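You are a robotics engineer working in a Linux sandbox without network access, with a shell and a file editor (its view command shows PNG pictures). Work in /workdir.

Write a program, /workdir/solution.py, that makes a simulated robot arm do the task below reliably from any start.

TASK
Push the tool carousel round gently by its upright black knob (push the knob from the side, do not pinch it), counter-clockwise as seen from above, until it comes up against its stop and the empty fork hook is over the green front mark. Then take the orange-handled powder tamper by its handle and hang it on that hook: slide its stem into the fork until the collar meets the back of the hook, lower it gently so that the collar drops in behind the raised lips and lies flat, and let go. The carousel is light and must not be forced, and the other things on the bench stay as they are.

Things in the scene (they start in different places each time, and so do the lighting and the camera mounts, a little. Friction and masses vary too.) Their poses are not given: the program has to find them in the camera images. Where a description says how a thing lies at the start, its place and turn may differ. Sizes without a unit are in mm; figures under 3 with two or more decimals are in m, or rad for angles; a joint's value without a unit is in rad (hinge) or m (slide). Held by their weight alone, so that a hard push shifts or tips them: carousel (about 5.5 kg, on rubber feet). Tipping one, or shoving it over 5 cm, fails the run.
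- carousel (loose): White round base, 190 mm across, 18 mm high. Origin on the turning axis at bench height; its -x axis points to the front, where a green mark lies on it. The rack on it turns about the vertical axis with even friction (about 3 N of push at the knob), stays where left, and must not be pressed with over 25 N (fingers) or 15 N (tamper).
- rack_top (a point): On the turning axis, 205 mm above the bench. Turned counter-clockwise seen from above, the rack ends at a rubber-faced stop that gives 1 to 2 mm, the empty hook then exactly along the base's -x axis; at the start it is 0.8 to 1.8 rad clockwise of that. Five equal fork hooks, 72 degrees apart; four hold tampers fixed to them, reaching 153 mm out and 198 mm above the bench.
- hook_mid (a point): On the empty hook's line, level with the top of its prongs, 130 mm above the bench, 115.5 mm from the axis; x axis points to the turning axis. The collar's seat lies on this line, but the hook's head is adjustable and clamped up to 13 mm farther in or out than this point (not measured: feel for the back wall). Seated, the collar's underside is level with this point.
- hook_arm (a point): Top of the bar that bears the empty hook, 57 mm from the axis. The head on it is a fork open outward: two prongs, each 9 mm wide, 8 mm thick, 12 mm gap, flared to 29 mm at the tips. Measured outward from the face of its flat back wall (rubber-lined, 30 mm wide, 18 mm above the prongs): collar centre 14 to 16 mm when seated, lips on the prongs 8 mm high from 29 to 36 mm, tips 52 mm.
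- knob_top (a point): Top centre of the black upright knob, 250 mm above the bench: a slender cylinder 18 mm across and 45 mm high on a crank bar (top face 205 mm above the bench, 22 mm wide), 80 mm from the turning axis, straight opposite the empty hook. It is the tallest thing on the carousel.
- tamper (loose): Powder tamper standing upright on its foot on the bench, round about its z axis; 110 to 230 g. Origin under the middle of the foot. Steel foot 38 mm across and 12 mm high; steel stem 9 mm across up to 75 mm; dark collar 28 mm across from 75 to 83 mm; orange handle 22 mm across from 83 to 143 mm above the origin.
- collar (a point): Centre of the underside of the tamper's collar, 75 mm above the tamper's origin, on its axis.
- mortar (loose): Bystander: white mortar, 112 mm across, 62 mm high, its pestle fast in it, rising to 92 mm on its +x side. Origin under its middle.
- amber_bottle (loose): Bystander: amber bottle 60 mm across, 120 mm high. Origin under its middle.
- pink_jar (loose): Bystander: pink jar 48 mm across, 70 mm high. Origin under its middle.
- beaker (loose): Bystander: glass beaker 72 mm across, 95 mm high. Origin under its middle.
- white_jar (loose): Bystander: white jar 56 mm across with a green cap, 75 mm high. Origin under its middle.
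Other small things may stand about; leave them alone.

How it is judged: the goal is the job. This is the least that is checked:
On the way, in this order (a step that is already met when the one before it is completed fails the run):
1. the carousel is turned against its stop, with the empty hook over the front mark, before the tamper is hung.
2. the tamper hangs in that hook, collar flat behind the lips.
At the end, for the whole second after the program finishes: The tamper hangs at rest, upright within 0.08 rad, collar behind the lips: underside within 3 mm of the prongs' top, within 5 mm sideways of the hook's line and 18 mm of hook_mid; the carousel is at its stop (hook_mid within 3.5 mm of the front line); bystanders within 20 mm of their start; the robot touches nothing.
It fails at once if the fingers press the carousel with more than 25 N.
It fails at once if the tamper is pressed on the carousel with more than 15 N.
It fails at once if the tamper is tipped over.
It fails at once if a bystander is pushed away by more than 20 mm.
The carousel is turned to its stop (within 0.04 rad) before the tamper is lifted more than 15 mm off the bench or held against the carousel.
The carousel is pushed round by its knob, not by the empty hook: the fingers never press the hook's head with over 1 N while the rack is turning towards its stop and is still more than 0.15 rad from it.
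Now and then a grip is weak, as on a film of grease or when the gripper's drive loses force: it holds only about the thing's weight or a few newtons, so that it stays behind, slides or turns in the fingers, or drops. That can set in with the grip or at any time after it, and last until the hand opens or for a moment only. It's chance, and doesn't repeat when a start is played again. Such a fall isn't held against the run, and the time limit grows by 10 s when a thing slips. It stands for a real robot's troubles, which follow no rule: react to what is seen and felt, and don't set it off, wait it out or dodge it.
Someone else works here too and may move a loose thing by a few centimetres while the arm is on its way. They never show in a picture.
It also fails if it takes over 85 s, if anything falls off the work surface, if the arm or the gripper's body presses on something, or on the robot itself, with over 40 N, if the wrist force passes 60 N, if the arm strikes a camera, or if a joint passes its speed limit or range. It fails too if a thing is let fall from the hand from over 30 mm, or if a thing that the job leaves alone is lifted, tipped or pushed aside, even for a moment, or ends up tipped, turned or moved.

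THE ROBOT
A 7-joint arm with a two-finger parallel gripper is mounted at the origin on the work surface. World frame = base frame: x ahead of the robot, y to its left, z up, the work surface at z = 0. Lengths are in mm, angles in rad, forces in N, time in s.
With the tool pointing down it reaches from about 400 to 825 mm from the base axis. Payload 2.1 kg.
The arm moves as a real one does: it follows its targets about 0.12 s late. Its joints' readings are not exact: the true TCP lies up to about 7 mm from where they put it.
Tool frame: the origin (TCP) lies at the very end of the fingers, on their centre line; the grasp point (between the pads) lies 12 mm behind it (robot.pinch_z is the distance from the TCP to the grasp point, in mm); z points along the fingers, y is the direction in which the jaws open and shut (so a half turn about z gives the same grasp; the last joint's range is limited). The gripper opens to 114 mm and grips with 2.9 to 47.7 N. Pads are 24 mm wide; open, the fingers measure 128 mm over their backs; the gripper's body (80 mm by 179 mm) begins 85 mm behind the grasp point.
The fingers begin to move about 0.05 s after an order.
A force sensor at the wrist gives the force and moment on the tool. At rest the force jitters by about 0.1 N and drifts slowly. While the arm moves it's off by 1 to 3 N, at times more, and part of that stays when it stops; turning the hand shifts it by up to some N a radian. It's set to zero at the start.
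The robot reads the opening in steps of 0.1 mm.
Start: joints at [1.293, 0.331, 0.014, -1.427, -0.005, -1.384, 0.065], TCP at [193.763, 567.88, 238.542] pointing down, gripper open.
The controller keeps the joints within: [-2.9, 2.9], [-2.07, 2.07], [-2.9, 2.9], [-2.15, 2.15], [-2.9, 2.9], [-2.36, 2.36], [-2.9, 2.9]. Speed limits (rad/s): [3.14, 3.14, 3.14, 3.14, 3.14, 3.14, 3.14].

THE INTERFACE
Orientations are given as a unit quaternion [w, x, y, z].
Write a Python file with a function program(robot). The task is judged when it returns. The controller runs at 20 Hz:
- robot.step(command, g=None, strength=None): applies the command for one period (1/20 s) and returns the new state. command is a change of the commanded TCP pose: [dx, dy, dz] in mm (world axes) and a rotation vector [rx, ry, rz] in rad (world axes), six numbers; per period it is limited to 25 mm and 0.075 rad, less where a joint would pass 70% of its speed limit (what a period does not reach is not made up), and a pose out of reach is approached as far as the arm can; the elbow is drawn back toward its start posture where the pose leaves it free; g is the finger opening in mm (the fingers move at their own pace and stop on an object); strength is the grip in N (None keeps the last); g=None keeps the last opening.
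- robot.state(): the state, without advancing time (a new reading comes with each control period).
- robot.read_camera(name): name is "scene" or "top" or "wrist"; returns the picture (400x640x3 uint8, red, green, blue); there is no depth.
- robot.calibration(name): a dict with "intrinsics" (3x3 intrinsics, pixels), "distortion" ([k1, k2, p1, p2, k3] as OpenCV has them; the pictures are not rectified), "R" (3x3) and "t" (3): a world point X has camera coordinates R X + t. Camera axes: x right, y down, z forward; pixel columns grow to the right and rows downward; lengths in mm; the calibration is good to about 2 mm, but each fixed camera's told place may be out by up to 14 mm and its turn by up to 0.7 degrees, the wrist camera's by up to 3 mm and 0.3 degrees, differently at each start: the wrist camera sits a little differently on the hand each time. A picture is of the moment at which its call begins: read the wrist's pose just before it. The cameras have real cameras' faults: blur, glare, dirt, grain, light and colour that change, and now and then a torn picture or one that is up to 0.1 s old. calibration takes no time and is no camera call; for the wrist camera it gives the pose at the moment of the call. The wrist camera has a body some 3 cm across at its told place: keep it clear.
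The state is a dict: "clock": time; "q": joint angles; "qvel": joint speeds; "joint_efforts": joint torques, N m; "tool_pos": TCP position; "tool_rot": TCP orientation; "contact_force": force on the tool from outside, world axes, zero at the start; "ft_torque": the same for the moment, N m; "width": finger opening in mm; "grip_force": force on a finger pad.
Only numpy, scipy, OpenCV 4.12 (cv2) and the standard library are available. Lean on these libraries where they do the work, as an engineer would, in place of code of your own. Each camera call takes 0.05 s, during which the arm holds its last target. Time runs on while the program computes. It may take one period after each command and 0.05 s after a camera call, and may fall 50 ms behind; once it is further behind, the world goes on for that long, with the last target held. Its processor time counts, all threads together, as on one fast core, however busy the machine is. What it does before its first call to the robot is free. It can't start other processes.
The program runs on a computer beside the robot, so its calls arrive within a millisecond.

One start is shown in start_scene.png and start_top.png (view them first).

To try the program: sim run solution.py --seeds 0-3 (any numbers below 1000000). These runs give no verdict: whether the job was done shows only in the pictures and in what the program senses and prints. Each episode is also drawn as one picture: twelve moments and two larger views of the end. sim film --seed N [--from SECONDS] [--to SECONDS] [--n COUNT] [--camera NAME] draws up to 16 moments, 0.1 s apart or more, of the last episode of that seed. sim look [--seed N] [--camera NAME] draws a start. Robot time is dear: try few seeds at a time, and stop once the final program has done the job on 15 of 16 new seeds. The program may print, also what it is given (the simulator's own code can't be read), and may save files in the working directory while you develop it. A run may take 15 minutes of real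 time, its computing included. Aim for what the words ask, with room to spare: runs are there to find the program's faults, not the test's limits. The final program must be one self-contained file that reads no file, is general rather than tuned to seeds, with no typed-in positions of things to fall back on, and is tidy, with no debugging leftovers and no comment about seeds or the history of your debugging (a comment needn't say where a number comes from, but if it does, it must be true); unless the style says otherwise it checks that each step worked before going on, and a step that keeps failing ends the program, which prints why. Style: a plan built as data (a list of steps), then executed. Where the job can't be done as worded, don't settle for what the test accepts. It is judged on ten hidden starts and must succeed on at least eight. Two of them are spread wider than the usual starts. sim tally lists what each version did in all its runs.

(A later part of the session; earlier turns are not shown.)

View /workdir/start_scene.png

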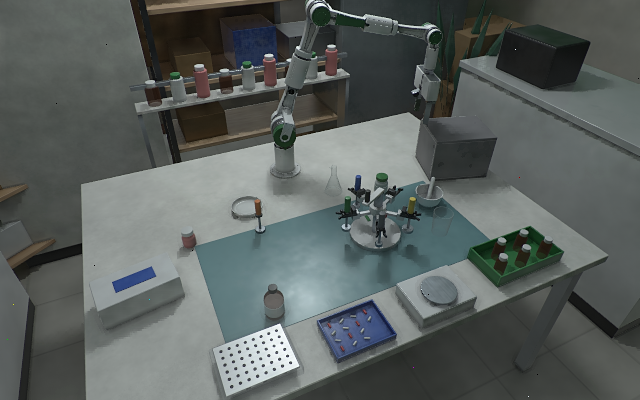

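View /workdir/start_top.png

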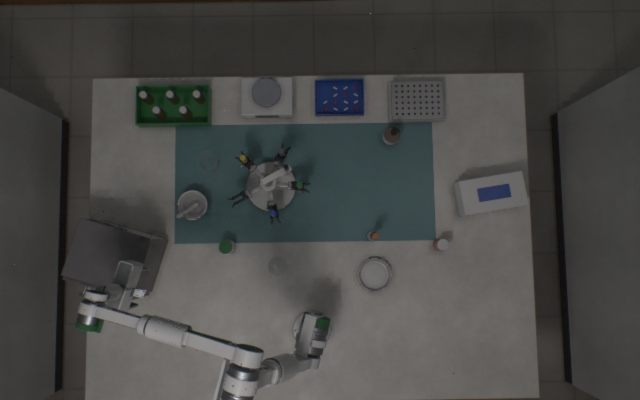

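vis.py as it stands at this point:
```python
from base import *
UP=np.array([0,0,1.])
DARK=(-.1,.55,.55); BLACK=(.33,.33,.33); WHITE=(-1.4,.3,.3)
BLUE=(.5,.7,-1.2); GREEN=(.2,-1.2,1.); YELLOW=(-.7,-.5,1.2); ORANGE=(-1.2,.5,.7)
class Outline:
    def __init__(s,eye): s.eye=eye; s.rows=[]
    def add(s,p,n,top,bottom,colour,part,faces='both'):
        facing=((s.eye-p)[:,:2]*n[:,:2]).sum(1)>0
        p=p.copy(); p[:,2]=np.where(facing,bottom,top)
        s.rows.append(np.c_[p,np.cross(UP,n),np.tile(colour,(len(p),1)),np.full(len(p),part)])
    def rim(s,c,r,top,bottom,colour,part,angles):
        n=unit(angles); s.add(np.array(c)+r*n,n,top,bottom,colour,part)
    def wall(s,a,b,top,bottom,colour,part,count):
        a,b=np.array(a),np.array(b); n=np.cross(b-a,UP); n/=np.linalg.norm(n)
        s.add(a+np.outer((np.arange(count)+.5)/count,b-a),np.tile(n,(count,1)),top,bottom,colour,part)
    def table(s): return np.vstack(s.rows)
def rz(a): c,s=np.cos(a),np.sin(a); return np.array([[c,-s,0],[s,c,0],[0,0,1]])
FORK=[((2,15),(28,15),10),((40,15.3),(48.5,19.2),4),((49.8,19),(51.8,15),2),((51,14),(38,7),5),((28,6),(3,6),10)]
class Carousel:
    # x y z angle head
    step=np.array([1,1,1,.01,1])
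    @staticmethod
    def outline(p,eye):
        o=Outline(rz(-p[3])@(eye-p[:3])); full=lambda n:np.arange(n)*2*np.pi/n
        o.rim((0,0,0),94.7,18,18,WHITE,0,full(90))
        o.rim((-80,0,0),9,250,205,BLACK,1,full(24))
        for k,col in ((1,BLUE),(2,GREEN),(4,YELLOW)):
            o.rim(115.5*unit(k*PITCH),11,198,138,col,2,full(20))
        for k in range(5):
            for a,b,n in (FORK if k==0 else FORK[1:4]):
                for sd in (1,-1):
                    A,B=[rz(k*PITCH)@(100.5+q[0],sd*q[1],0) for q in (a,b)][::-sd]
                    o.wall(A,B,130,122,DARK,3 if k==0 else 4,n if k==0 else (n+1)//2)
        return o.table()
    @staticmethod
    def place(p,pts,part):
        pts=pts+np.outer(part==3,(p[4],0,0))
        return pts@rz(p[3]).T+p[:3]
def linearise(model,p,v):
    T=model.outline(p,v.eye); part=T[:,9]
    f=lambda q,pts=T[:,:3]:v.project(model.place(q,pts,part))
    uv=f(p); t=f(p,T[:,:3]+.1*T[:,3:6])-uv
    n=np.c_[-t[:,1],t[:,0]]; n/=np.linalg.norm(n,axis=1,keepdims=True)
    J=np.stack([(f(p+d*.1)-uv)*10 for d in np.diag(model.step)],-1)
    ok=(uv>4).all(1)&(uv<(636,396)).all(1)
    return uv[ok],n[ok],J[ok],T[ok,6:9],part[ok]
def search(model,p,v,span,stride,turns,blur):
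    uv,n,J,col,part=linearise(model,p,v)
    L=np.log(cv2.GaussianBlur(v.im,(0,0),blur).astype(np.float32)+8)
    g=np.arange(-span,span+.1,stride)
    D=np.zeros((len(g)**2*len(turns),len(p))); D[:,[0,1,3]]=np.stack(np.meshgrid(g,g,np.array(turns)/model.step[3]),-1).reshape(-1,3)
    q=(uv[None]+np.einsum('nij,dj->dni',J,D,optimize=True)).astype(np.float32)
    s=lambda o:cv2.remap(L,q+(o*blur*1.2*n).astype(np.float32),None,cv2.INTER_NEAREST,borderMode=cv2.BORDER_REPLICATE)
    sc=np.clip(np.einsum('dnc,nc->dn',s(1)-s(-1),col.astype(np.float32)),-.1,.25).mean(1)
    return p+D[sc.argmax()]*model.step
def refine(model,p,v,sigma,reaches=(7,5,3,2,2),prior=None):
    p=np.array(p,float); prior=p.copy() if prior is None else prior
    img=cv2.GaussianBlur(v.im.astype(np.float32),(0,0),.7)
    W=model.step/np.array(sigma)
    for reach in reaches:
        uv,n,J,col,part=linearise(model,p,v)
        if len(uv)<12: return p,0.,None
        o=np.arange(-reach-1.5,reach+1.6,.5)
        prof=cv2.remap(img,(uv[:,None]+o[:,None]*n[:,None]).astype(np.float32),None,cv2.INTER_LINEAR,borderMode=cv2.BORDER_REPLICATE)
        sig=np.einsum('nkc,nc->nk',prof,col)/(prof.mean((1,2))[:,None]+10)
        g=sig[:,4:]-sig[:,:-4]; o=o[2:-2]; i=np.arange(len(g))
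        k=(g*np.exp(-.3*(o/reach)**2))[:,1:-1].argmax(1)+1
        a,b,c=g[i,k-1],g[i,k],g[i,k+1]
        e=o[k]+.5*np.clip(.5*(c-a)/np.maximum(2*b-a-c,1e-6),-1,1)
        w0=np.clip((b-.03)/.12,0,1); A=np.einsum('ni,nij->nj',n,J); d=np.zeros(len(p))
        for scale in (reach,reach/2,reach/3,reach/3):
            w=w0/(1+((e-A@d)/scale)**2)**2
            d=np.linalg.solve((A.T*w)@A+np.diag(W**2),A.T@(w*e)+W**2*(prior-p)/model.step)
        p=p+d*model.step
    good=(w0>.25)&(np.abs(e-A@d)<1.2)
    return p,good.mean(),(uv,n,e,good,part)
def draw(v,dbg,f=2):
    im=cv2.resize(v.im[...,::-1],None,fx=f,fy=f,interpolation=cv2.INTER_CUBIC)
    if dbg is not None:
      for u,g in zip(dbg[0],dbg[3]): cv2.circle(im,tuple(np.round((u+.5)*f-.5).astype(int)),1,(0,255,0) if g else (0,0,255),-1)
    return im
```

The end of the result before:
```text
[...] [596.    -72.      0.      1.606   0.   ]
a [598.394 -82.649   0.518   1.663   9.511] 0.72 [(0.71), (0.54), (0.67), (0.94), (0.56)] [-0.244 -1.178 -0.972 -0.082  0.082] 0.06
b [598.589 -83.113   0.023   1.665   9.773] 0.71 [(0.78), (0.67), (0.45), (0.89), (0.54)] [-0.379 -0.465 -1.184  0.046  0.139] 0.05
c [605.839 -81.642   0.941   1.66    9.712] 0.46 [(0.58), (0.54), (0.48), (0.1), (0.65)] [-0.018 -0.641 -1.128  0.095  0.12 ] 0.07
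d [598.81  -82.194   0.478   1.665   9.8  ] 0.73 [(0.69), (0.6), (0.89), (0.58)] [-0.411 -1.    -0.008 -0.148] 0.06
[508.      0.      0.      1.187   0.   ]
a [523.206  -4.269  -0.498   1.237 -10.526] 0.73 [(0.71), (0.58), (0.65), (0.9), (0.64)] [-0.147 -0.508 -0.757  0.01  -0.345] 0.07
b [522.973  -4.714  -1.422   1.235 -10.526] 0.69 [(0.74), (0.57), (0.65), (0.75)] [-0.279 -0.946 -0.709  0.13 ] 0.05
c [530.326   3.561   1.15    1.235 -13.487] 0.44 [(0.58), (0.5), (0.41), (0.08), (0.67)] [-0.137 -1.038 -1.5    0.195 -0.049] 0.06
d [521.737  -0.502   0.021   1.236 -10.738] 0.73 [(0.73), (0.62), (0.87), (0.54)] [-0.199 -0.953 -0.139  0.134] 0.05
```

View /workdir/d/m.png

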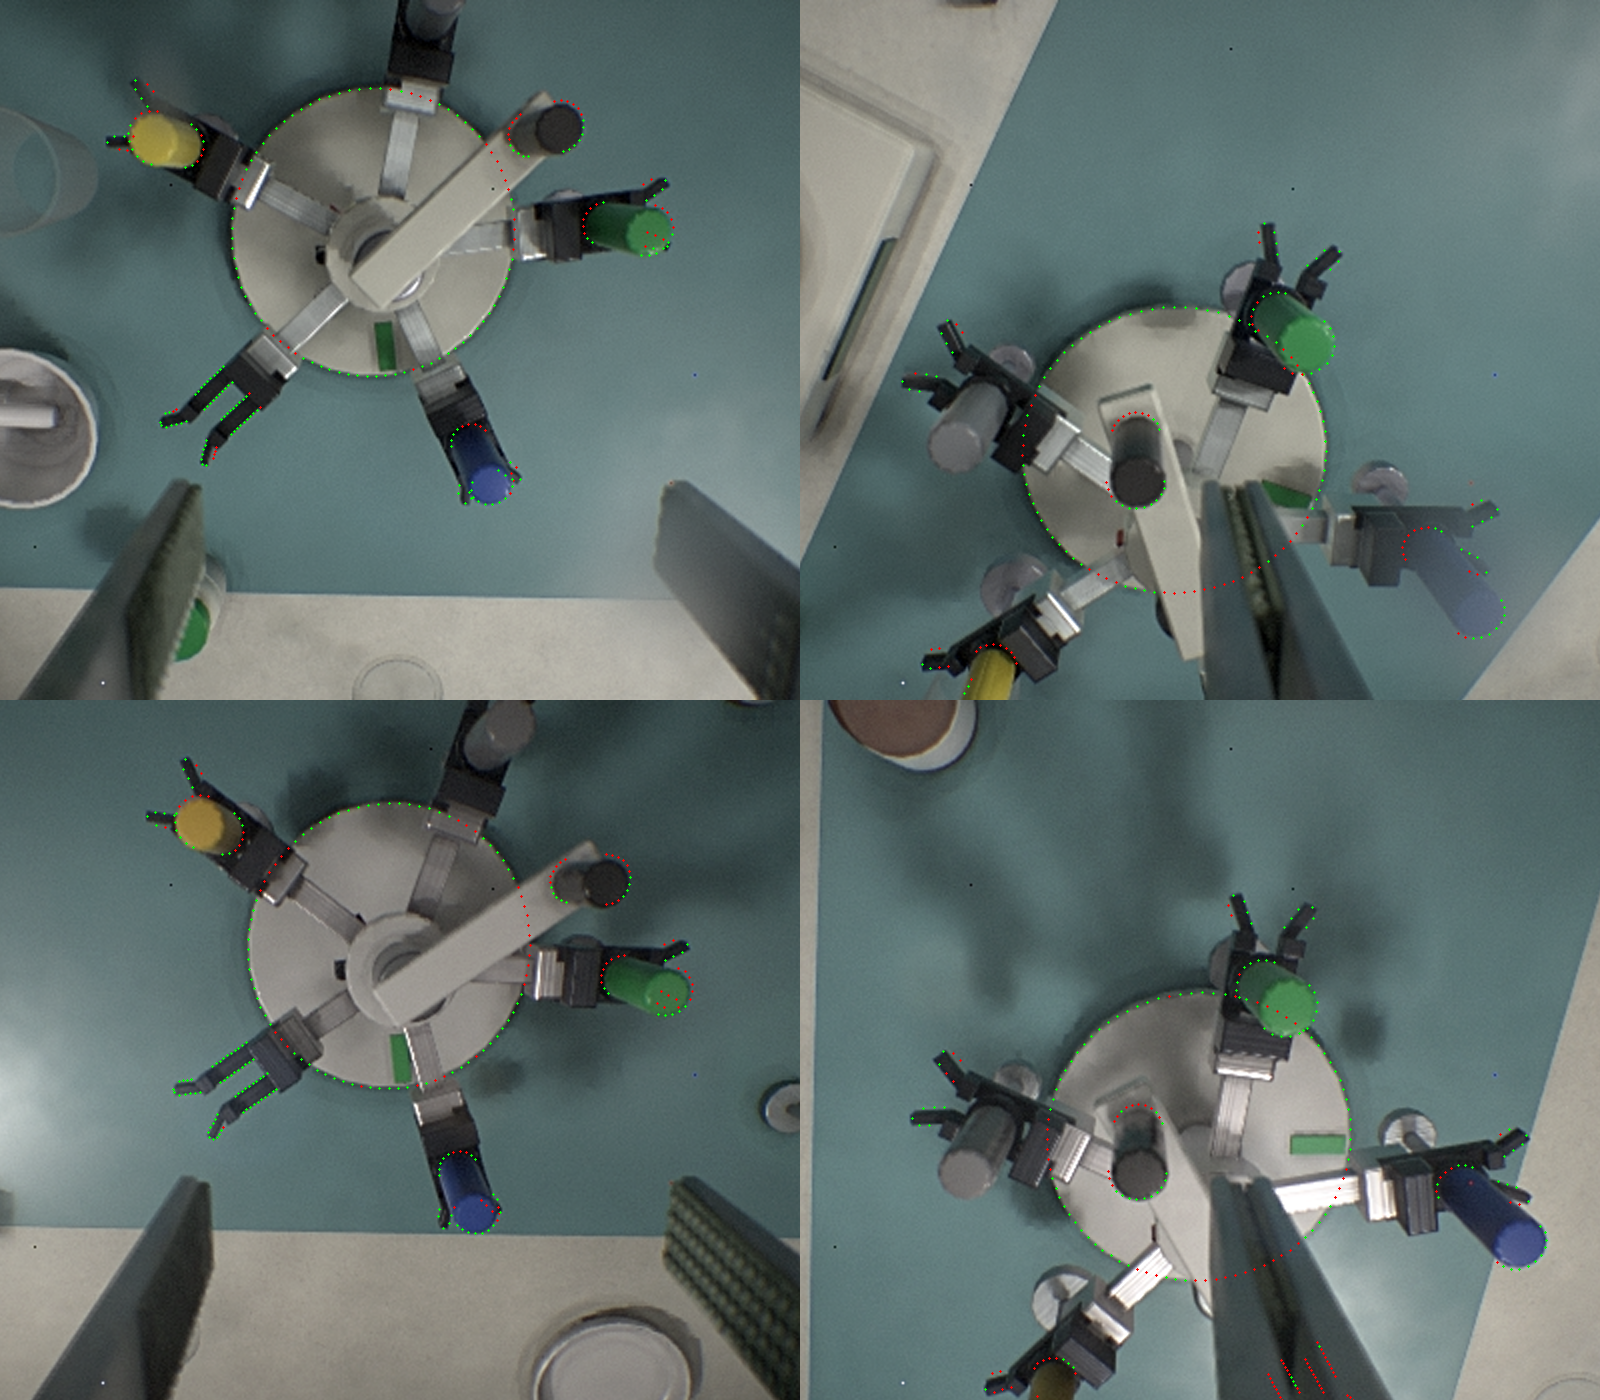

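```bash
cd /workdir; cat > solution.py <<'E'
"""Turn the tool carousel to its stop by its knob, then hang the orange tamper on the empty hook.

The top camera gives rough places. Everything that needs precision is measured by fitting outline
models to wrist pictures, and the contacts (stop, back wall, prongs) are felt with the wrist sensor.
The job is the list PLAN at the end of the file. Units: mm, rad, N, s.
"""
from collections import Counter, namedtuple

import cv2
import numpy as np
from scipy.spatial.transform import Rotation

DT = 0.05
UP = np.array([0.0, 0.0, 1.0])

# Carousel. Along the hook, distances run outward from the face of its back wall.
PITCH = 2 * np.pi / 5
KNOB_RADIUS = 80.0
WALL_RADIUS = 100.5         # back wall to turning axis, with the head in its middle setting
PRONG_TOP = 130.0
SEAT, TIPS = 15.0, 52.0

# Tamper. Its pose is that of the centre of the collar's underside.
COLLAR_HEIGHT = 75.0
HANDLE_WIDTH = 22.0

# How the job is done.
TRAVEL_Z = 310.0            # fingertips clear of everything on the bench
PUSH_Z = 224.0              # fingertips about half way up the knob
PUSH_OFFSET = 20.0          # knob's axis to TCP while the back of a shut finger touches it
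LEAN = 0.17                 # the hand leans towards the carousel, so that it reaches a near hook
GRIP_ABOVE_COLLAR = 26.0    # keeps the fingertips above the hook's back wall
GRIP_OPENING, GRIP_FORCE = 54.0, 40.0
LOW_CARRY, HIGH_CARRY = 18.0, 140.0     # foot above the bench: path free, path not free
ENTRY_HEIGHT = 13.0         # collar above the prongs: over the lips, below the top of the wall


class Failed(Exception):
    """A step did not do what it should."""


def unit(angle):
    return np.stack([np.cos(angle), np.sin(angle), np.zeros_like(angle)], -1)


def about_z(angle):
    c, s = np.cos(angle), np.sin(angle)
    return np.array([[c, -s, 0], [s, c, 0], [0, 0, 1]])


def wrap(angle):
    return (angle + np.pi) % (2 * np.pi) - np.pi


def at_height(point, z):
    return np.array([point[0], point[1], z])


# ---------------------------------------------------------------------------------- pictures

class View:
    """A picture with its calibration."""

    def __init__(self, calibration, image):
        self.image = image
        self.K, self.distortion, self.R, self.t = (
            np.array(calibration[k], float) for k in ("intrinsics", "distortion", "R", "t"))

    @property
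    def eye(self):
        return -self.R.T @ self.t

    def in_frame(self, origin, axes):
        return View({"intrinsics": self.K, "distortion": self.distortion,
                     "R": self.R @ axes, "t": self.R @ origin + self.t}, self.image)

    def project(self, points):
        """As cv2.projectPoints, without the cost of its Jacobian and safe outside the picture."""
        c = points @ self.R.T + self.t
        x, y = c[..., 0] / c[..., 2], c[..., 1] / c[..., 2]
        k1, k2, p1, p2, k3 = self.distortion
        r = np.minimum(x * x + y * y, 1.3)
        f = 1 + r * (k1 + r * (k2 + r * k3))
        u = x * f + 2 * p1 * x * y + p2 * (r + 2 * x * x)
        v = y * f + 2 * p2 * x * y + p1 * (r + 2 * y * y)
        return np.stack([self.K[0, 0] * u + self.K[0, 2], self.K[1, 1] * v + self.K[1, 2]], -1)

    def log_colour(self, blur):
        return np.log(cv2.GaussianBlur(self.image, (0, 0), blur).astype(np.float32) + 6)


def sample(image, pixels):
    return cv2.remap(image, pixels.astype(np.float32), None, cv2.INTER_LINEAR,
                     borderMode=cv2.BORDER_REPLICATE)


class BenchMap:
    """The top picture resampled on level planes over the arm's working area."""
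    CELL = 4.0

    def __init__(self, view):
        self.view = view
        colour = view.log_colour(0.8)
        self.grid = np.stack(np.meshgrid(np.arange(180, 900, self.CELL), np.arange(-640, 640, self.CELL),
                                         [0.0], indexing="ij"), -1)[:, :, 0]
        self.colour = colour - np.median(self.plane(colour, 0), (0, 1))

    def plane(self, image, z):
        return sample(image, self.view.project(self.grid + z * UP))

    def shifted(self, plane, offset):
        return np.roll(plane, -np.round(offset[:2] / self.CELL).astype(int), (0, 1))

    def peak(self, score):
        index = np.unravel_index(score.argmax(), score.shape)
        return score[index], self.grid[index]

    def carousel(self):
        """Best match to a white disc and five dark forks, the empty one between yellow and blue."""
        red = self.plane(self.colour[..., 0], 18)
        disc = np.mean([np.clip(self.shifted(red, 86 * u) - self.shifted(red, 104 * u), -0.1, 0.25)
                        for u in unit(np.arange(0, 2 * np.pi, 0.2))], 0) / 0.25
        dark = cv2.morphologyEx(self.colour.mean(2), cv2.MORPH_BLACKHAT, np.ones((11, 11)))
        dark = self.plane(np.minimum(dark / 0.5, 1), PRONG_TOP)
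        yellow = self.plane(np.clip(self.colour @ np.float32([1, 1, -2]), -1, 1), 190)
        matches = []
        for turn in np.arange(18) * PITCH / 18:
            hooks = turn + PITCH * np.arange(5)
            forks = np.mean([self.shifted(dark, r * u) for u in unit(hooks) for r in (100, 115, 130, 142)], 0)
            for hook in hooks:
                handles = (self.shifted(yellow, 115 * unit(hook - PITCH))
                           - self.shifted(yellow, 115 * unit(hook + PITCH)))
                matches.append((*self.peak(disc + forks + 0.2 * handles), hook))
        score, centre, hook = max(matches, key=lambda match: match[0])
        if score < 1.0:
            raise Failed("no carousel in the top picture")
        return np.r_[centre, hook, 0.0]

    def tamper(self):
        score, place = self.peak(self.plane(orangeness(self.colour), 135))
        if score < 0.25:
            raise Failed("no orange handle in the top picture")
        return place

    def things(self):
        """Points of whatever differs from its surroundings by more than a shadow does."""
        plane = self.plane(self.view.image, 40)
        change = (np.log(cv2.GaussianBlur(plane, (0, 0), 1.0) + 6.0)
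                  - np.log(cv2.medianBlur(plane, 45) + 6.0))
        return self.grid[(change[..., 0] > 0.25) | (np.ptp(change, axis=2) > 0.25)]


def orangeness(log_colour):
    red, green, blue = np.moveaxis(log_colour, -1, 0)
    return np.minimum(red - green, 2.5 * (green - blue))


# ---------------------------------------------------------------------------- outline models

# Mixes of red, green and blue that rise when an outline of that colour is crossed outward.
DARK, BLACK, WHITE, STEEL = (-0.1, 0.55, 0.55), (0.33, 0.33, 0.33), (-1.4, 0.3, 0.3), (-1.6, 0.7, 0.7)
BLUE, GREEN, YELLOW, ORANGE = (0.5, 0.7, -1.2), (0.2, -1.2, 1.0), (-0.7, -0.5, 1.2), (-1.2, 0.5, 0.7)


class Outline:
    """Silhouette points of upright prisms seen from above. Rows: point, tangent, colour, part."""

    def __init__(self, eye):
        self.eye = eye
        self.rows = []

    def add(self, points, tangents, colour, part):
        n = len(points)
        self.rows.append(np.c_[points, np.broadcast_to(tangents, (n, 3)), np.tile(colour, (n, 1)), np.full(n, part)])

    def prism(self, points, normals, bottom, top, colour, part):
        facing = np.sum((self.eye - points) * normals, 1) > 0
        self.add(points + np.outer(np.where(facing, bottom, top), UP), normals @ about_z(np.pi / 2).T, colour, part)

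    def cylinder(self, centre, radius, angles, bottom, top, colour, part):
        self.prism(centre + radius * unit(angles), unit(angles), bottom, top, colour, part)

    def wall(self, start, end, count, bottom, top, colour, part):
        normal = about_z(-np.pi / 2) @ (end - start) / np.linalg.norm(end - start)
        self.prism(start + np.outer((np.arange(count) + 0.5) / count, end - start), normal[None],
                   bottom, top, colour, part)


def circle(count):
    return np.arange(count) * 2 * np.pi / count


class Carousel:
    """Pose: origin x, y, z; heading of the empty hook; how far its head is clamped outward."""
    STEP = np.array([1, 1, 1, 0.01, 1])
    BASE, KNOB, HANDLES, HOOK, OTHER_HOOKS = range(5)
    # Edges of one prong, (outward, sideways) to (outward, sideways), and points on each.
    PRONG = [((2, 15), (28, 15), 10), ((40, 15.3), (48.5, 19.2), 4), ((49.8, 19), (51.8, 15), 2),
             ((51, 14), (38, 7), 5), ((28, 6), (3, 6), 10)]

    @classmethod
    def outline(cls, pose, eye):
        o = Outline(about_z(-pose[3]) @ (eye - pose[:3]))
        o.cylinder(np.zeros(3), 94.5, circle(90), 18, 18, WHITE, cls.BASE)
        o.cylinder(-KNOB_RADIUS * unit(0.0), 8.6, circle(24), 207, 249, BLACK, cls.KNOB)
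        for k, colour in ((1, BLUE), (2, GREEN), (4, YELLOW)):
            o.cylinder((WALL_RADIUS + SEAT) * unit(k * PITCH), 10.5, circle(20), 141, 197, colour, cls.HANDLES)
        for k in range(5):
            for start, end, count in cls.PRONG if k == 0 else cls.PRONG[1:4]:
                for side in (1, -1):
                    ends = [about_z(k * PITCH) @ (WALL_RADIUS + s, side * y, 0) for s, y in (start, end)]
                    o.wall(*ends[::-side], count if k == 0 else (count + 1) // 2, PRONG_TOP - 8, PRONG_TOP,
                           DARK, cls.HOOK if k == 0 else cls.OTHER_HOOKS)
        return np.vstack(o.rows)

    @classmethod
    def place(cls, pose, points, parts):
        return (points + np.outer(parts == cls.HOOK, (pose[4], 0, 0))) @ about_z(pose[3]).T + pose[:3]


class Tamper:
    """Pose: collar x, y, z; tilt about x and about y."""
    STEP = np.array([1, 1, 1, 0.01, 0.01])
    HANDLE, COLLAR, FOOT = range(3)

    @classmethod
    def outline(cls, pose, eye):
        o = Outline(cls.axes(pose).T @ (eye - pose[:3]))
        near, centre = np.arctan2(o.eye[1], o.eye[0]), np.zeros(3)
        o.cylinder(centre, 10.6, near + np.pi + np.linspace(-1.2, 1.2, 18), 8, 67, ORANGE, cls.HANDLE)
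        o.cylinder(centre, 11.0, near + np.linspace(-1.0, 1.0, 14), 8, 67, ORANGE, cls.HANDLE)
        graze = np.arccos(11 / max(np.hypot(*o.eye[:2]), 12))
        for side in (1, -1):
            o.add(10.8 * unit(near + side * graze) + np.outer(np.linspace(12, 62, 10), UP), side * UP,
                  ORANGE, cls.HANDLE)
        o.cylinder(centre, 13.8, near + np.linspace(-1.3, 1.3, 22), 0.5, 8, BLACK, cls.COLLAR)
        o.cylinder(centre, 18.8, near + np.linspace(-2.0, 2.0, 28), -74, -63.5, STEEL, cls.FOOT)
        return np.vstack(o.rows)

    @staticmethod
    def axes(pose):
        return cv2.Rodrigues(np.array([pose[3], pose[4], 0.0]))[0]

    @classmethod
    def place(cls, pose, points, parts):
        return points @ cls.axes(pose).T + pose[:3]


Edges = namedtuple("Edges", "pixels normals jacobian colours parts")
Fit = namedtuple("Fit", "pose matched parts")


def expected_edges(model, pose, view):
    rows = model.outline(pose, view.eye)
    parts = rows[:, 9]

    def pixels_at(p, points=rows[:, :3]):
        return view.project(model.place(p, points, parts))

    pixels = pixels_at(pose)
    along = pixels_at(pose, rows[:, :3] + 0.1 * rows[:, 3:6]) - pixels
    normals = np.c_[-along[:, 1], along[:, 0]] / np.linalg.norm(along, axis=1, keepdims=True)
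    jacobian = np.stack([10 * (pixels_at(pose + 0.1 * step) - pixels) for step in np.diag(model.STEP)], -1)
    seen = np.all((pixels > 4) & (pixels < np.array(view.image.shape[1::-1]) - 5), 1)
    if seen.sum() < 20:
        raise Failed(f"the {model.__name__.lower()} is out of the wrist camera's view")
    return Edges(pixels[seen], normals[seen], jacobian[seen], rows[seen, 6:9], parts[seen])


def search(model, pose, view, spans, stride, blur):
    """The pose with the best edge contrast on a grid; spans and stride count in model.STEP."""
    edges = expected_edges(model, pose, view)
    offsets = np.stack(np.meshgrid(*[stride * np.arange(-(s // stride), s // stride + 1) for s in spans]), -1)
    offsets = offsets.reshape(-1, len(pose))
    pixels = edges.pixels + np.tensordot(offsets, edges.jacobian, (1, 2))
    colour, across = view.log_colour(blur), 1.2 * blur * edges.normals
    contrast = np.einsum("dnc,nc->dn", sample(colour, pixels + across) - sample(colour, pixels - across),
                         edges.colours.astype(np.float32))
    return pose + offsets[np.clip(contrast, -0.1, 0.25).mean(1).argmax()] * model.STEP


def refine(model, pose, view, sigma, reaches=(7, 5, 3, 2, 2)):
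    """Robust Gauss-Newton fit to the edges within reach (pixels); sigma is the trust in the start."""
    image = cv2.GaussianBlur(view.image.astype(np.float32), (0, 0), 0.7)
    start, stiffness = pose, (model.STEP / np.array(sigma)) ** 2
    for reach in reaches:
        edges = expected_edges(model, pose, view)
        steps = np.arange(-reach - 1.5, reach + 1.6, 0.5)
        profile = sample(image, edges.pixels[:, None] + steps[:, None] * edges.normals[:, None])
        signal = np.einsum("nkc,nc->nk", profile, edges.colours) / (profile.mean((1, 2))[:, None] + 10)
        slope, steps = signal[:, 4:] - signal[:, :-4], steps[2:-2]
        best = (slope * np.exp(-0.3 * (steps / reach) ** 2))[:, 1:-1].argmax(1) + 1
        before, peak, after = (slope[np.arange(len(best)), best + k] for k in (-1, 0, 1))
        error = steps[best] + 0.5 * np.clip(0.5 * (after - before) / np.maximum(2 * peak - before - after, 1e-6), -1, 1)
        strength = np.clip((peak - 0.03) / 0.12, 0, 1)
        A = np.einsum("ni,nij->nj", edges.normals, edges.jacobian)
        change = np.zeros(len(pose))
        for scale in reach / np.array([1, 2, 3, 3]):
            weight = strength / (1 + ((error - A @ change) / scale) ** 2) ** 2
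            change = np.linalg.solve((A.T * weight) @ A + np.diag(stiffness),
                                     A.T @ (weight * error) + stiffness * (start - pose) / model.STEP)
        pose = pose + change * model.STEP
    return Fit(pose, (strength > 0.25) & (np.abs(error - A @ change) < 1.3), edges.parts)


def share(fit, part):
    """The share of a part's outline that was found in the picture."""
    chosen = fit.parts == part
    return fit.matched[chosen].sum() / max(chosen.sum(), 1)


def fit_carousel(view, guess):
    pose = search(Carousel, guess, view, (56, 56, 0, 16, 0), 4, 2.5)
    pose = search(Carousel, pose, view, (6, 6, 0, 4, 0), 2, 1.5)
    fit = refine(Carousel, pose, view, (20, 20, 5, 0.2, 10), (9, 7, 5, 3, 2, 2))
    if fit.matched.mean() < 0.33:
        raise Failed("the wrist picture does not match the carousel")
    return fit.pose


def fit_hook(view, guess):
    """The carousel from close by, where little more than the empty hook is in view."""
    pose = search(Carousel, guess, view, (45, 45, 0, 0, 0), 3, 2.5)
    fit = refine(Carousel, pose, view, (20, 20, 0.3, 0.02, 0.3))
    if share(fit, Carousel.HOOK) < 0.5:
        raise Failed("the wrist picture does not match the empty hook")
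    return fit.pose


def fit_tamper(view, guess, span, sigma):
    pose = search(Tamper, guess, view, (span, span, 0, 0, 0), 2.5, 2.0)
    pose = search(Tamper, pose, view, (8, 8, 0, 0, 0), 1, 1.5)
    fit = refine(Tamper, pose, view, sigma)
    if not shows_tamper(view, fit):
        raise Failed("the wrist picture does not match the tamper")
    return fit.pose


def shows_tamper(view, fit):
    axis = Tamper.place(fit.pose, np.outer(np.linspace(45, 68, 6), UP), None)
    colour = np.log(sample(view.image, view.project(axis)[None]) + 6.0)
    return share(fit, Tamper.HANDLE) > 0.35 and np.median(orangeness(colour)) > 0.15


def find_mark(view, carousel):
    """Heading of the green mark, or None unless its whole width shows on the white base."""
    headings = carousel[3] + np.arange(-0.5, 2.4, 0.005)
    points = carousel[:3] + 18 * UP + np.arange(66, 86, 2)[:, None, None] * unit(headings)
    colour = sample(view.log_colour(0.7), view.project(points))
    green = np.median(colour[..., 1] - np.maximum(colour[..., 0], colour[..., 2]), 0)
    green -= np.median(green)
    count, labels = cv2.connectedComponents(np.uint8(green > max(0.1, green.max() / 2))[None])
    for label in range(1, count):
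        run = headings[labels[0] == label]
        if 0.13 < np.ptp(run) < 0.2:
            return run.mean()
    return None


# --------------------------------------------------------------------------------------- arm

def hand_rotation(yaw, lean):
    return Rotation.from_euler("ZYX", [yaw, lean, np.pi])


class Arm:
    """Cartesian moves of a hand that points down, turned by yaw and leaning by lean."""

    def __init__(self, robot):
        self.robot = robot
        self.opening = None
        self.adopt_pose()

    def adopt_pose(self):
        self.target, self.rotation = self.position, self.measured_rotation
        self.yaw, self.lean, _ = self.rotation.as_euler("ZYX")

    @property
    def position(self):
        return np.array(self.robot.state()["tool_pos"])

    @property
    def measured_rotation(self):
        return Rotation.from_quat(self.robot.state()["tool_rot"], scalar_first=True)

    @property
    def force(self):
        return np.array(self.robot.state()["contact_force"])

    @property
    def width(self):
        return self.robot.state()["width"]

    def step(self, target, yaw=None, lean=None):
        self.yaw = self.yaw if yaw is None else yaw
        self.lean = self.lean if lean is None else lean
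        rotation = hand_rotation(self.yaw, self.lean)
        self.robot.step(np.r_[target - self.target, (rotation * self.rotation.inv()).as_rotvec()],
                        g=self.opening, strength=GRIP_FORCE)
        self.target, self.rotation = np.array(target, float), rotation

    def move(self, *waypoints, yaw=None, lean=None, speed=300.0, watch=None):
        """Through the waypoints with a smooth start and end; watch() is called every period."""
        points = np.array([self.target, *waypoints])
        distance = np.r_[0, np.cumsum(np.linalg.norm(np.diff(points, axis=0), axis=1) + 1e-6)]
        start = np.array([self.yaw, self.lean])
        turn = np.array([self.yaw if yaw is None else yaw, self.lean if lean is None else lean]) - start
        duration = max(np.pi / 2 * max(distance[-1] / speed, np.linalg.norm(turn) / 1.2),
                       0.09 * np.sqrt(distance[-1]), 0.2)
        for done in (1 - np.cos(np.linspace(0, np.pi, int(duration / DT) + 2)[1:])) / 2:
            self.step(np.array([np.interp(done * distance[-1], distance, p) for p in points.T]), *(start + done * turn))
            if watch:
                watch()

    def travel(self, target, yaw, lean=0.0):
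        """To a pose at or near travel height, rising first."""
        if self.target[2] < TRAVEL_Z - 45:
            self.move(at_height(self.target, TRAVEL_Z - 20))
        self.move(target, yaw=yaw, lean=lean, speed=380)
        self.settle()

    def wait(self, seconds):
        for _ in range(round(seconds / DT)):
            self.step(self.target)

    def settle(self):
        trail = [self.position]
        while len(trail) < 6 or (np.ptp(trail[-4:], axis=0).max() > 0.35 and len(trail) < 25):
            self.wait(DT)
            trail.append(self.position)
        if np.linalg.norm(self.position - self.target) > 4:
            self.wait(0.5)
            self.adopt_pose()

    def force_at_rest(self):
        readings = []
        for _ in range(5):
            self.wait(DT)
            readings.append(self.force)
        return np.mean(readings, 0)

    def guard(self, limit):
        """A watch for move() that fails when the hand meets something."""
        zero = self.force

        def watch():
            if np.linalg.norm(self.force - zero) > limit:
                self.move(self.position + 8 * UP)
                raise Failed("the hand met something on its way down")
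        return watch

    def set_opening(self, opening):
        """Order an opening and wait until the fingers stop."""
        self.opening = opening
        widths = []
        while len(widths) < 5 or (np.ptp(widths[-3:]) > 0.25 and len(widths) < 40):
            self.wait(DT)
            widths.append(self.width)

    def view(self, camera="wrist"):
        return View(self.robot.calibration(camera), self.robot.read_camera(camera))

    def hand_view(self):
        """A wrist picture in the hand's frame: origin at the TCP, z up, x the way the hand leans."""
        origin, axes = self.position, (self.measured_rotation * hand_rotation(0, LEAN).inv()).as_matrix()
        return self.view().in_frame(origin, axes)


def confirmed(measure, tolerance):
    """The mean of two measurements that agree, so that one bad picture does no harm."""
    poses, failure = [], Failed("the pictures disagree with each other")
    for _ in range(5):
        try:
            pose = measure()
        except Failed as error:
            failure = error
            continue
        for other in poses:
            if np.linalg.norm(pose[:3] - other[:3]) < tolerance:
                return (pose + other) / 2
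        poses.append(pose)
    raise failure


# --------------------------------------------------------------------------------------- job

class Job:
    """What is known about the scene, and the steps that PLAN lists."""

    def __init__(self, robot):
        self.arm = Arm(robot)
        self.home = self.arm.position, self.arm.yaw
        self.carousel = None    # Carousel pose
        self.front = None       # heading of the green mark
        self.tamper = None      # Tamper pose when last seen outside the hand
        self.held = None        # Tamper pose in the hand's frame
        self.gripped = None     # the same, just after the fingers shut
        self.things = None      # points of whatever else stands on the bench

    # The hook's frame: x outward from the back wall, y counter-clockwise, z above the prongs.

    def from_hook(self, x, y, z):
        return self.carousel[:3] + about_z(self.carousel[3]) @ (
            WALL_RADIUS + self.carousel[4] + x, y, PRONG_TOP + z)

    def to_hook(self, point):
        return (point - self.from_hook(0, 0, 0)) @ about_z(self.carousel[3])

    @property
    def inward(self):
        """The heading from the empty hook to the axis, which is also the knob's."""
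        return wrap(self.carousel[3] - np.pi)

    @property
    def collar_offset(self):
        return about_z(self.arm.yaw) @ self.held[:3]

    @property
    def collar(self):
        return self.arm.position + self.collar_offset

    def see_carousel(self, fit=fit_carousel):
        self.carousel = confirmed(lambda: fit(self.arm.view(), self.carousel), 1.5)

    def see_mark(self):
        marks = [m for m in (find_mark(self.arm.view(), self.carousel) for _ in range(2)) if m is not None]
        if len(marks) == 2 and np.ptp(marks) < 0.02:
            self.front = np.mean(marks)

    def see_tamper(self, span, height_sigma=2.0, tilt_sigma=0.005):
        sigma = (20, 20, height_sigma, tilt_sigma, tilt_sigma)
        self.tamper = confirmed(lambda: fit_tamper(self.arm.view(), self.tamper, span, sigma), 1.5)

    # Finding things

    def survey(self):
        arm = self.arm
        bench = BenchMap(arm.view("top"))
        rough, tamper, things = bench.carousel(), bench.tamper(), bench.things()
        self.carousel = rough
        arm.move(at_height(arm.target, TRAVEL_Z + 20))
        arm.travel(at_height(rough[:3] - 40 * unit(0.0), TRAVEL_Z + 60), 0.0)
        arm.wait(0.3)
        arm.adopt_pose()
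        self.see_carousel()
        self.see_mark()
        top_camera_error = at_height(self.carousel[:3] - rough[:3], 0)
        self.tamper = np.r_[tamper + top_camera_error + COLLAR_HEIGHT * UP, 0, 0]
        others = ((np.linalg.norm(things - tamper, axis=1) > 50)
                  & (np.linalg.norm(things - rough[:3], axis=1) > 170))
        self.things = things[others] + top_camera_error

    def go_home(self):
        self.arm.travel(at_height(self.home[0], TRAVEL_Z + 20), self.home[1])

    # Turning the carousel

    def behind_knob(self, heading, z):
        """The TCP at which the back of a finger would touch a knob with this heading."""
        return self.carousel[:3] + about_z(heading) @ (KNOB_RADIUS, -PUSH_OFFSET, z)

    def reach_behind_knob(self):
        arm = self.arm
        arm.opening = 0.0
        for _ in range(3):
            heading = self.inward - 0.2
            hover = self.behind_knob(heading, 285)
            arm.travel(hover, heading)
            self.see_carousel()
            if np.linalg.norm(self.behind_knob(self.inward - 0.2, 285) - hover) < 15:
                break
        if self.front is None:
            self.see_mark()
        heading = self.inward - 0.2
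        arm.move(self.behind_knob(heading, 270), self.behind_knob(heading, PUSH_Z), yaw=heading,
                 speed=70, watch=arm.guard(7))
        arm.settle()

    def push_to_stop(self):
        """Push along the knob's circle until the force rises well above the running friction."""
        arm = self.arm
        zero, start = arm.force_at_rest(), arm.yaw
        to_go = None if self.front is None else wrap(self.front - self.carousel[3])
        stop = self.inward + (2.2 if to_go is None else to_go)
        heading, speed, pushes = start, 0.0, []
        while heading < stop + 0.25:
            if to_go is None:
                wanted = 11.0
            else:
                wanted = 7.0 if heading > stop - 0.15 else 15.0 if heading < start + 0.3 else 28.0
            speed += np.clip(wanted - speed, -3, 2)
            heading += speed * DT / KNOB_RADIUS
            arm.step(self.behind_knob(heading, PUSH_Z), heading)
            pushes.append((zero - arm.force) @ unit(heading + np.pi / 2))
            friction = np.median(pushes[-24:]) if heading > start + 0.6 else 4.0
            if pushes[-1] > min(friction + 4.5, 15):
                break
        stopped = heading < stop + 0.25
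        arm.step(self.behind_knob(heading - 0.01, PUSH_Z))
        arm.move(self.behind_knob(heading - 0.15, PUSH_Z), speed=60)
        arm.move(self.behind_knob(heading - 0.15, 290))
        if stopped:
            self.carousel[3] = heading + np.pi
        else:
            raise Failed("no stop was felt")

    def check_at_stop(self):
        """Look from the side, where the mark shows under the hook."""
        arm = self.arm
        arm.opening = 100.0
        arm.travel(self.carousel[:3] + about_z(self.inward) @ (-90, -150, TRAVEL_Z), self.inward)
        self.see_carousel()
        self.see_mark()
        if self.front is None:
            raise Failed("the green mark cannot be seen")
        short = wrap(self.front - self.carousel[3])
        if abs(short) > 0.025:
            raise Failed(f"the empty hook is {short:.3f} rad short of the mark")

    def find_carousel_again(self):
        self.arm.opening = 100.0
        self.arm.travel(at_height(self.carousel[:3] - 40 * unit(0.0), TRAVEL_Z + 60), 0.0)
        self.see_carousel()
        self.see_mark()

    # Taking the tamper

    def facing_axis(self, point):
        towards = self.carousel[:3] - point
        return np.clip(np.arctan2(towards[1], towards[0]), -1.8, 1.8)

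    def grip_point(self, above=0.0):
        """The TCP that has the handle across the middle of the leaning pads."""
        return self.tamper[:3] + (GRIP_ABOVE_COLLAR + above) * UP - 3 * unit(self.arm.yaw)

    def locate_tamper(self):
        arm = self.arm
        arm.opening = GRIP_OPENING
        arm.travel(at_height(self.tamper, 275), self.facing_axis(self.tamper[:3]), LEAN)
        self.see_tamper(80)

    def grip_tamper(self):
        arm = self.arm
        for above in (70, 70, 70):
            arm.move(self.grip_point(above), speed=200)
            arm.settle()
            self.see_tamper(55)
            if np.linalg.norm((self.grip_point() - arm.position)[:2]) < 5:
                break
        self.close_on_handle()

    def close_on_handle(self):
        arm = self.arm
        arm.move(self.grip_point(55), self.grip_point(), speed=90, watch=arm.guard(6))
        arm.settle()
        self.see_tamper(45)
        miss = np.linalg.norm(self.grip_point() - arm.position)
        if miss > 8:
            raise Failed("the tamper is not between the fingers")
        if miss > 1.5:
            arm.move(arm.target + self.grip_point() - arm.position)
        for opening in np.arange(GRIP_OPENING, HANDLE_WIDTH - 2, -2.5):
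            arm.opening = opening
            arm.wait(DT)
        arm.set_opening(0.0)
        if abs(arm.width - HANDLE_WIDTH) > 3:
            raise Failed(f"the fingers shut to {arm.width:.1f} mm, which is not the handle")
        guess = np.r_[(self.tamper[:3] - arm.position) @ about_z(arm.yaw), 0, 0]
        self.held = self.gripped = confirmed(
            lambda: fit_tamper(arm.hand_view(), guess, 5, (10, 10, 1, 0.01, 0.01)), 1.0)

    def see_held(self):
        """Where the tamper is in the hand now."""
        def measure():
            view = self.arm.hand_view()
            pose = search(Tamper, self.held, view, (6, 0, 24, 0, 12), 2, 1.5)
            fit = refine(Tamper, pose, view, (5, 2, 5, 0.005, 0.05))
            if not shows_tamper(view, fit):
                raise Failed("the tamper has slipped out of the grip")
            return fit.pose
        self.held = confirmed(measure, 1.5)

    def check_grip(self):
        if self.arm.width < HANDLE_WIDTH - 3:
            raise Failed("the tamper has dropped out of the hand")
        self.see_held()
        slip = self.held - self.gripped
        if np.linalg.norm(slip[:3]) > 6 or abs(slip[4]) > 0.05:
            raise Failed("the tamper has slipped in the fingers")

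    def grip_watch(self):
        """A watch for move() that glances at the tamper every third period."""
        periods = Counter()

        def watch():
            periods["seen"] += 1
            if periods["seen"] % 3 == 0:
                view = self.arm.hand_view()
                fit = refine(Tamper, self.held, view, (3, 1, 3, 0.005, 0.02), (7, 4, 2))
                if share(fit, Tamper.HANDLE) < 0.35 or np.linalg.norm((fit.pose - self.held)[:3]) > 3:
                    self.check_grip()
        return watch

    def route(self):
        """Points under the collar from here to the front of the hook, skirting the carousel."""
        centre = at_height(self.carousel, 0)
        start, end = at_height(self.collar, 0), at_height(self.from_hook(TIPS + 26, 0, 0), 0)
        spokes = np.linspace(start, end, 25) - centre
        radii = np.linalg.norm(spokes, axis=1)
        least = np.minimum(200, np.minimum(radii[0] + 10 * np.arange(25), radii[-1] + 10 * np.arange(25)[::-1]))
        return centre + spokes * (np.maximum(radii, least) / radii)[:, None]

    def carry(self):
        """Close above the bench, where a slip does least harm, unless something is in the way."""
        arm, route = self.arm, self.route()
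        gaps = np.linalg.norm(route[:, None] - self.things, axis=2).min(1, initial=np.inf)
        blocked = gaps.min() < min(60, gaps[0] - 5)
        rise = HIGH_CARRY if blocked else LOW_CARRY
        watch = self.grip_watch()
        arm.move(arm.target + rise * UP, speed=100, watch=watch)
        arm.wait(0.1)
        self.check_grip()
        offsets = [about_z(yaw) @ self.held[:3] for yaw in np.linspace(arm.yaw, self.inward, len(route))]
        arm.move(*[at_height(p - offset, arm.target[2]) for p, offset in zip(route, offsets)],
                 yaw=self.inward, speed=170, watch=watch)
        arm.settle()
        self.check_grip()

    def put_down(self):
        """Stand the tamper on the bench if it is still in the hand, open, and rise."""
        arm = self.arm
        if self.held is not None:
            arm.settle()
            if arm.width > HANDLE_WIDTH - 3:
                drop = self.collar[2] - self.tamper[2]
                if drop > 25:
                    arm.move(arm.target - (drop - 10) * UP, speed=120)
                    arm.settle()
                self.lower_until_felt(max(self.collar[2] - self.tamper[2], 0) + 3)
            self.tamper = np.r_[at_height(self.collar, self.tamper[2]), 0, 0]
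        self.open_and_rise()

    def open_and_rise(self):
        arm = self.arm
        self.held = None
        for opening in np.arange(arm.width, GRIP_OPENING, 2.0):
            arm.opening = opening
            arm.wait(DT)
        arm.set_opening(GRIP_OPENING)
        arm.move(arm.target + 75 * UP, speed=200)

    def lower_until_felt(self, depth):
        """Go down slowly until something takes the load; whether it did within depth."""
        arm = self.arm
        zero, floor = arm.force_at_rest(), arm.target[2] - depth
        while arm.target[2] > floor:
            arm.step(arm.target - 8 * DT * UP)
            if (arm.force - zero)[2] > 2.5:
                arm.step(at_height(arm.target, arm.position[2]))
                return True
        return False

    # Hanging it

    def bring_collar_to(self, x, y, z, speed=80.0):
        arm = self.arm
        arm.move(self.from_hook(x, y, z) - about_z(self.inward) @ self.held[:3], yaw=self.inward,
                 speed=speed, watch=self.grip_watch())
        arm.settle()

    def line_up(self):
        self.see_carousel(fit_hook)
        if np.linalg.norm(self.to_hook(self.collar)[:2] - (TIPS + 26, 0)) > 6:
            self.bring_collar_to(TIPS + 26, 0, self.to_hook(self.collar)[2])
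        self.bring_collar_to(TIPS + 26, 0, ENTRY_HEIGHT, 140)
        self.see_carousel(fit_hook)
        self.check_grip()

    def slide_in(self):
        """Feed the stem into the fork, yielding sideways, until the collar meets the back wall."""
        arm, axes = self.arm, about_z(self.carousel[3])
        self.bring_collar_to(TIPS - 2, 0.3, ENTRY_HEIGHT, 50)
        zero, side = arm.force_at_rest(), 0.3
        while True:
            x, y, z = self.to_hook(self.collar)
            force = (arm.force - zero) @ axes
            if force[0] > 2.5 or x < SEAT - 7:
                break
            side += 0.15 * (force[1] - np.clip(force[1], -0.8, 0.8))
            speed = 18.0 if x > SEAT + 9 else 5.0
            arm.step(arm.target + axes @ (-speed * DT, 0.08 * (side - y), 0.05 * (ENTRY_HEIGHT - z)))
        arm.step(arm.target + axes @ (x + 0.6 - self.to_hook(arm.target + self.collar_offset)[0], 0, 0))
        arm.settle()
        if force[0] <= 2.5:
            raise Failed("no back wall was felt")
        if x > SEAT + 4:
            raise Failed(f"the tamper was stopped {x - SEAT:.0f} mm short of its seat")

    def back_out(self):
        self.bring_collar_to(TIPS + 26, 0, ENTRY_HEIGHT, 50)

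    def lower_into_seat(self):
        if not self.lower_until_felt(self.to_hook(self.collar)[2] + 6):
            raise Failed("the prongs were not felt")
        height = self.to_hook(self.collar)[2]
        if height > 4.5:
            raise Failed(f"the collar came to rest {height:.0f} mm above the prongs")

    def lift_off_lips(self):
        x, y, _ = self.to_hook(self.collar)
        self.bring_collar_to(x, y, ENTRY_HEIGHT)

    def let_go(self):
        self.tamper = np.r_[self.collar, 0, 0]
        self.open_and_rise()
        self.arm.settle()

    def check_hung(self):
        self.see_carousel(fit_hook)
        self.see_tamper(10, 3.0, 0.05)
        x, y, z = self.to_hook(self.tamper[:3])
        if abs(x - SEAT) > 5 or abs(y) > 4 or abs(z) > 4 or np.linalg.norm(self.tamper[3:]) > 0.08:
            raise Failed("the collar does not lie flat behind the lips")


# A step raises Failed if its check fails. Then its remedy is run and the plan resumes at retry_at.
Step = namedtuple("Step", "name action remedy retry_at")

PLAN = [
    Step("survey the bench", Job.survey, Job.go_home, "survey the bench"),
    Step("reach behind the knob", Job.reach_behind_knob, Job.find_carousel_again, "reach behind the knob"),
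    Step("push the rack to its stop", Job.push_to_stop, Job.find_carousel_again, "reach behind the knob"),
    Step("check the hook is over the mark", Job.check_at_stop, Job.find_carousel_again, "reach behind the knob"),
    Step("locate the tamper", Job.locate_tamper, Job.open_and_rise, "locate the tamper"),
    Step("grip its handle", Job.grip_tamper, Job.open_and_rise, "locate the tamper"),
    Step("carry it to the hook", Job.carry, Job.put_down, "grip its handle"),
    Step("line up with the fork", Job.line_up, Job.put_down, "grip its handle"),
    Step("slide in to the back wall", Job.slide_in, Job.back_out, "line up with the fork"),
    Step("lower the collar behind the lips", Job.lower_into_seat, Job.lift_off_lips, "slide in to the back wall"),
    Step("let go", Job.let_go, Job.let_go, "let go"),
    Step("check it hangs", Job.check_hung, Job.close_on_handle, "slide in to the back wall"),
]
MAX_FAILURES = 4


def program(robot):
    cv2.setNumThreads(1)
    job, names, failures, index = Job(robot), [step.name for step in PLAN], Counter(), 0
    while index < len(PLAN):
        step = PLAN[index]
        try:
            step.action(job)
            index += 1
        except Failed as error:
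            failures[step.name] += 1
            print(f"{robot.state()['clock']:.1f} s, {step.name}: {error}")
            if failures[step.name] >= MAX_FAILURES:
                print(f"Giving up: '{step.name}' keeps failing.")
                return
            try:
                step.remedy(job)
            except Failed as error:
                print(f"  and while recovering: {error}")
            index = names.index(step.retry_at)
    print(f"Done after {robot.state()['clock']:.1f} s: the tamper hangs on the hook.")
E
cat > devtail.py <<'E'

# ---- dev instrumentation
import pickle as _pk, time as _tm
np.set_printoptions(precision=2,suppress=True,linewidth=170)
_LOG=[];_FITS=[];_cur=['']
_refine=refine
def refine(model,pose,view,*a):
    f=_refine(model,pose,view,*a); _FITS.append((_R[0].state()['clock'],_cur[0],model.__name__,tuple(f),dict(intrinsics=view.K,distortion=view.distortion,R=view.R,t=view.t),view.image,pose)); return f
_R=[None]
_step=Arm.step
def _s(self,*a,**k):
    _step(self,*a,**k); s=self.robot.state(); _LOG.append((s['clock'],_cur[0],self.target.copy(),self.yaw,s))
Arm.step=_s
_TOP=[]
_bm=BenchMap.__init__
def _b(self,v): _TOP.append((dict(intrinsics=v.K,distortion=v.distortion,R=v.R,t=v.t),v.image)); _bm(self,v)
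BenchMap.__init__=_b
def _wrapstep(name,fn):
    if fn is None: return None
    def f(job):
        _cur[0]=name
        try: return fn(job)
        finally:
            o='%5.1f %-14s'%(job.arm.robot.state()['clock'],name[:14])
            if fn.__name__ in('survey','reach_behind_knob','push_to_stop','check_at_stop','line_up','check_hung'): o+=' car %s h%.3f front %s'%(job.carousel,job.carousel[3],None if job.front is None else round(job.front,3))
            if job.held is not None: o+=' held %s collar/hook %s w%.1f gf%.0f'%(job.held,job.to_hook(job.collar),job.arm.width,job.arm.robot.state()['grip_force'])
            elif job.tamper is not None and 'knob' not in name and 'push' not in name: o+=' tamper %s %s'%(job.tamper,job.to_hook(job.tamper[:3]) if 'hangs' in name else '')
            print(o)
    return f
PLAN=[s._replace(action=_wrapstep(s.name,s.action),remedy=_wrapstep('R:'+getattr(s.remedy,'__name__',''),s.remedy)) for s in PLAN]
_program=program
def program(robot):
    _R[0]=robot; fn='d/r_%d.pkl'%(_tm.time()*10); print(fn)
    try: _program(robot)
    finally: _pk.dump((_LOG,_FITS,_TOP),open(fn,'wb'))
E
cat > run.sh <<'E'
cat solution.py devtail.py > dev.py; sim run dev.py --seeds $1
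E
cat > t3.py <<'E'
from solution import *
import pickle,glob,time
np.set_printoptions(precision=3,suppress=True,linewidth=150)
for f in sorted(glob.glob('d/w_*')):
    v,l=pickle.load(open(f,'rb')); d={t:View(c,im) for t,c,im,s in v}
    t=time.time();b=BenchMap(d['top']); p=b.carousel(); tp=np.r_[b.tamper()+75*UP,0,0]; print(p,tp,len(b.things()),time.time()-t)
    for k in 'abcd':
        t=time.time();p=fit_carousel(d[k],p); print(k,p,find_mark(d[k],p),round(time.time()-t,2))
    for k in 'ef':
        t=time.time();tp=fit_tamper(d[k],tp+[30,-30,0,0,0],80,(20,20,2,.005,.005)); print(k,tp,round(time.time()-t,2))
E
python3 t3.py
```

```text
[600.    152.      0.      2.374   0.   ] [ 484. -268.   75.    0.    0.] 5368 0.07215452194213867
a [607.77  153.57    2.202   2.334   2.794] 3.2666780247650964 0.18
b [607.95  152.762   2.692   2.334   3.005] 3.268945739130445 0.07
c [610.437 157.12    3.308   2.337   3.469] 3.259010160551563 0.11
d [609.952 150.289   1.011   2.33    3.95 ] 3.2625885121871 0.07
e [ 480.388 -265.669   74.411   -0.005    0.001] 0.03
f [ 479.626 -265.309   73.727   -0.008    0.002] 0.02
[560.    -48.      0.      2.094   0.   ] [ 452. -344.   75.    0.    0.] 4484 0.05555081367492676
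a [546.735 -57.676   2.119   2.177 -10.782] 3.2665489380168795 0.09
b [546.796 -58.191   2.754   2.179 -10.7  ] 3.2693102311034545 0.08
c [546.614 -54.149   2.718   2.179 -13.878] 3.2642423114076524 0.11
d [547.592 -59.431   2.223   2.176 -10.169] 3.2631418559248475 0.08
e [ 435.965 -355.097   74.098   -0.008    0.001] 0.03
f [ 434.858 -354.95    73.671   -0.012    0.002] 0.03
[596.    -72.      0.      1.606   0.   ] [ 432. -316.   75.    0.    0.] 4338 0.0580897331237793
a [598.181 -82.326   0.95    1.661   9.036] None 0.11
b [598.133 -83.153   0.341   1.662   9.607] None 0.08
c [605.23  -81.881   1.614   1.664   7.367] 2.943826462806116 0.1
d [598.259 -82.251   0.789   1.661   9.721] None 0.07
e [ 431.667 -329.447   73.656   -0.006    0.003] 0.03
f [ 430.665 -329.761   72.132   -0.01     0.004] 0.02
[508.      0.      0.      1.187   0.   ] [ 344. -296.   75.    0.    0.] 3061 0.05497884750366211
a [522.961  -4.025   0.388   1.234 -10.914] 2.886668579235523 0.09
b [522.933  -4.689   0.29    1.233 -10.914] 2.885291142638778 0.07
c [529.795   2.854   0.969   1.234 -12.429] 2.863645342174211 0.1
d [521.398  -0.338   0.753   1.234 -11.004] 2.8840030850196654 0.08
e [ 359.684 -302.982   74.208   -0.008   -0.   ] 0.03
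f [ 359.016 -302.552   73.052   -0.013    0.001] 0.02
```

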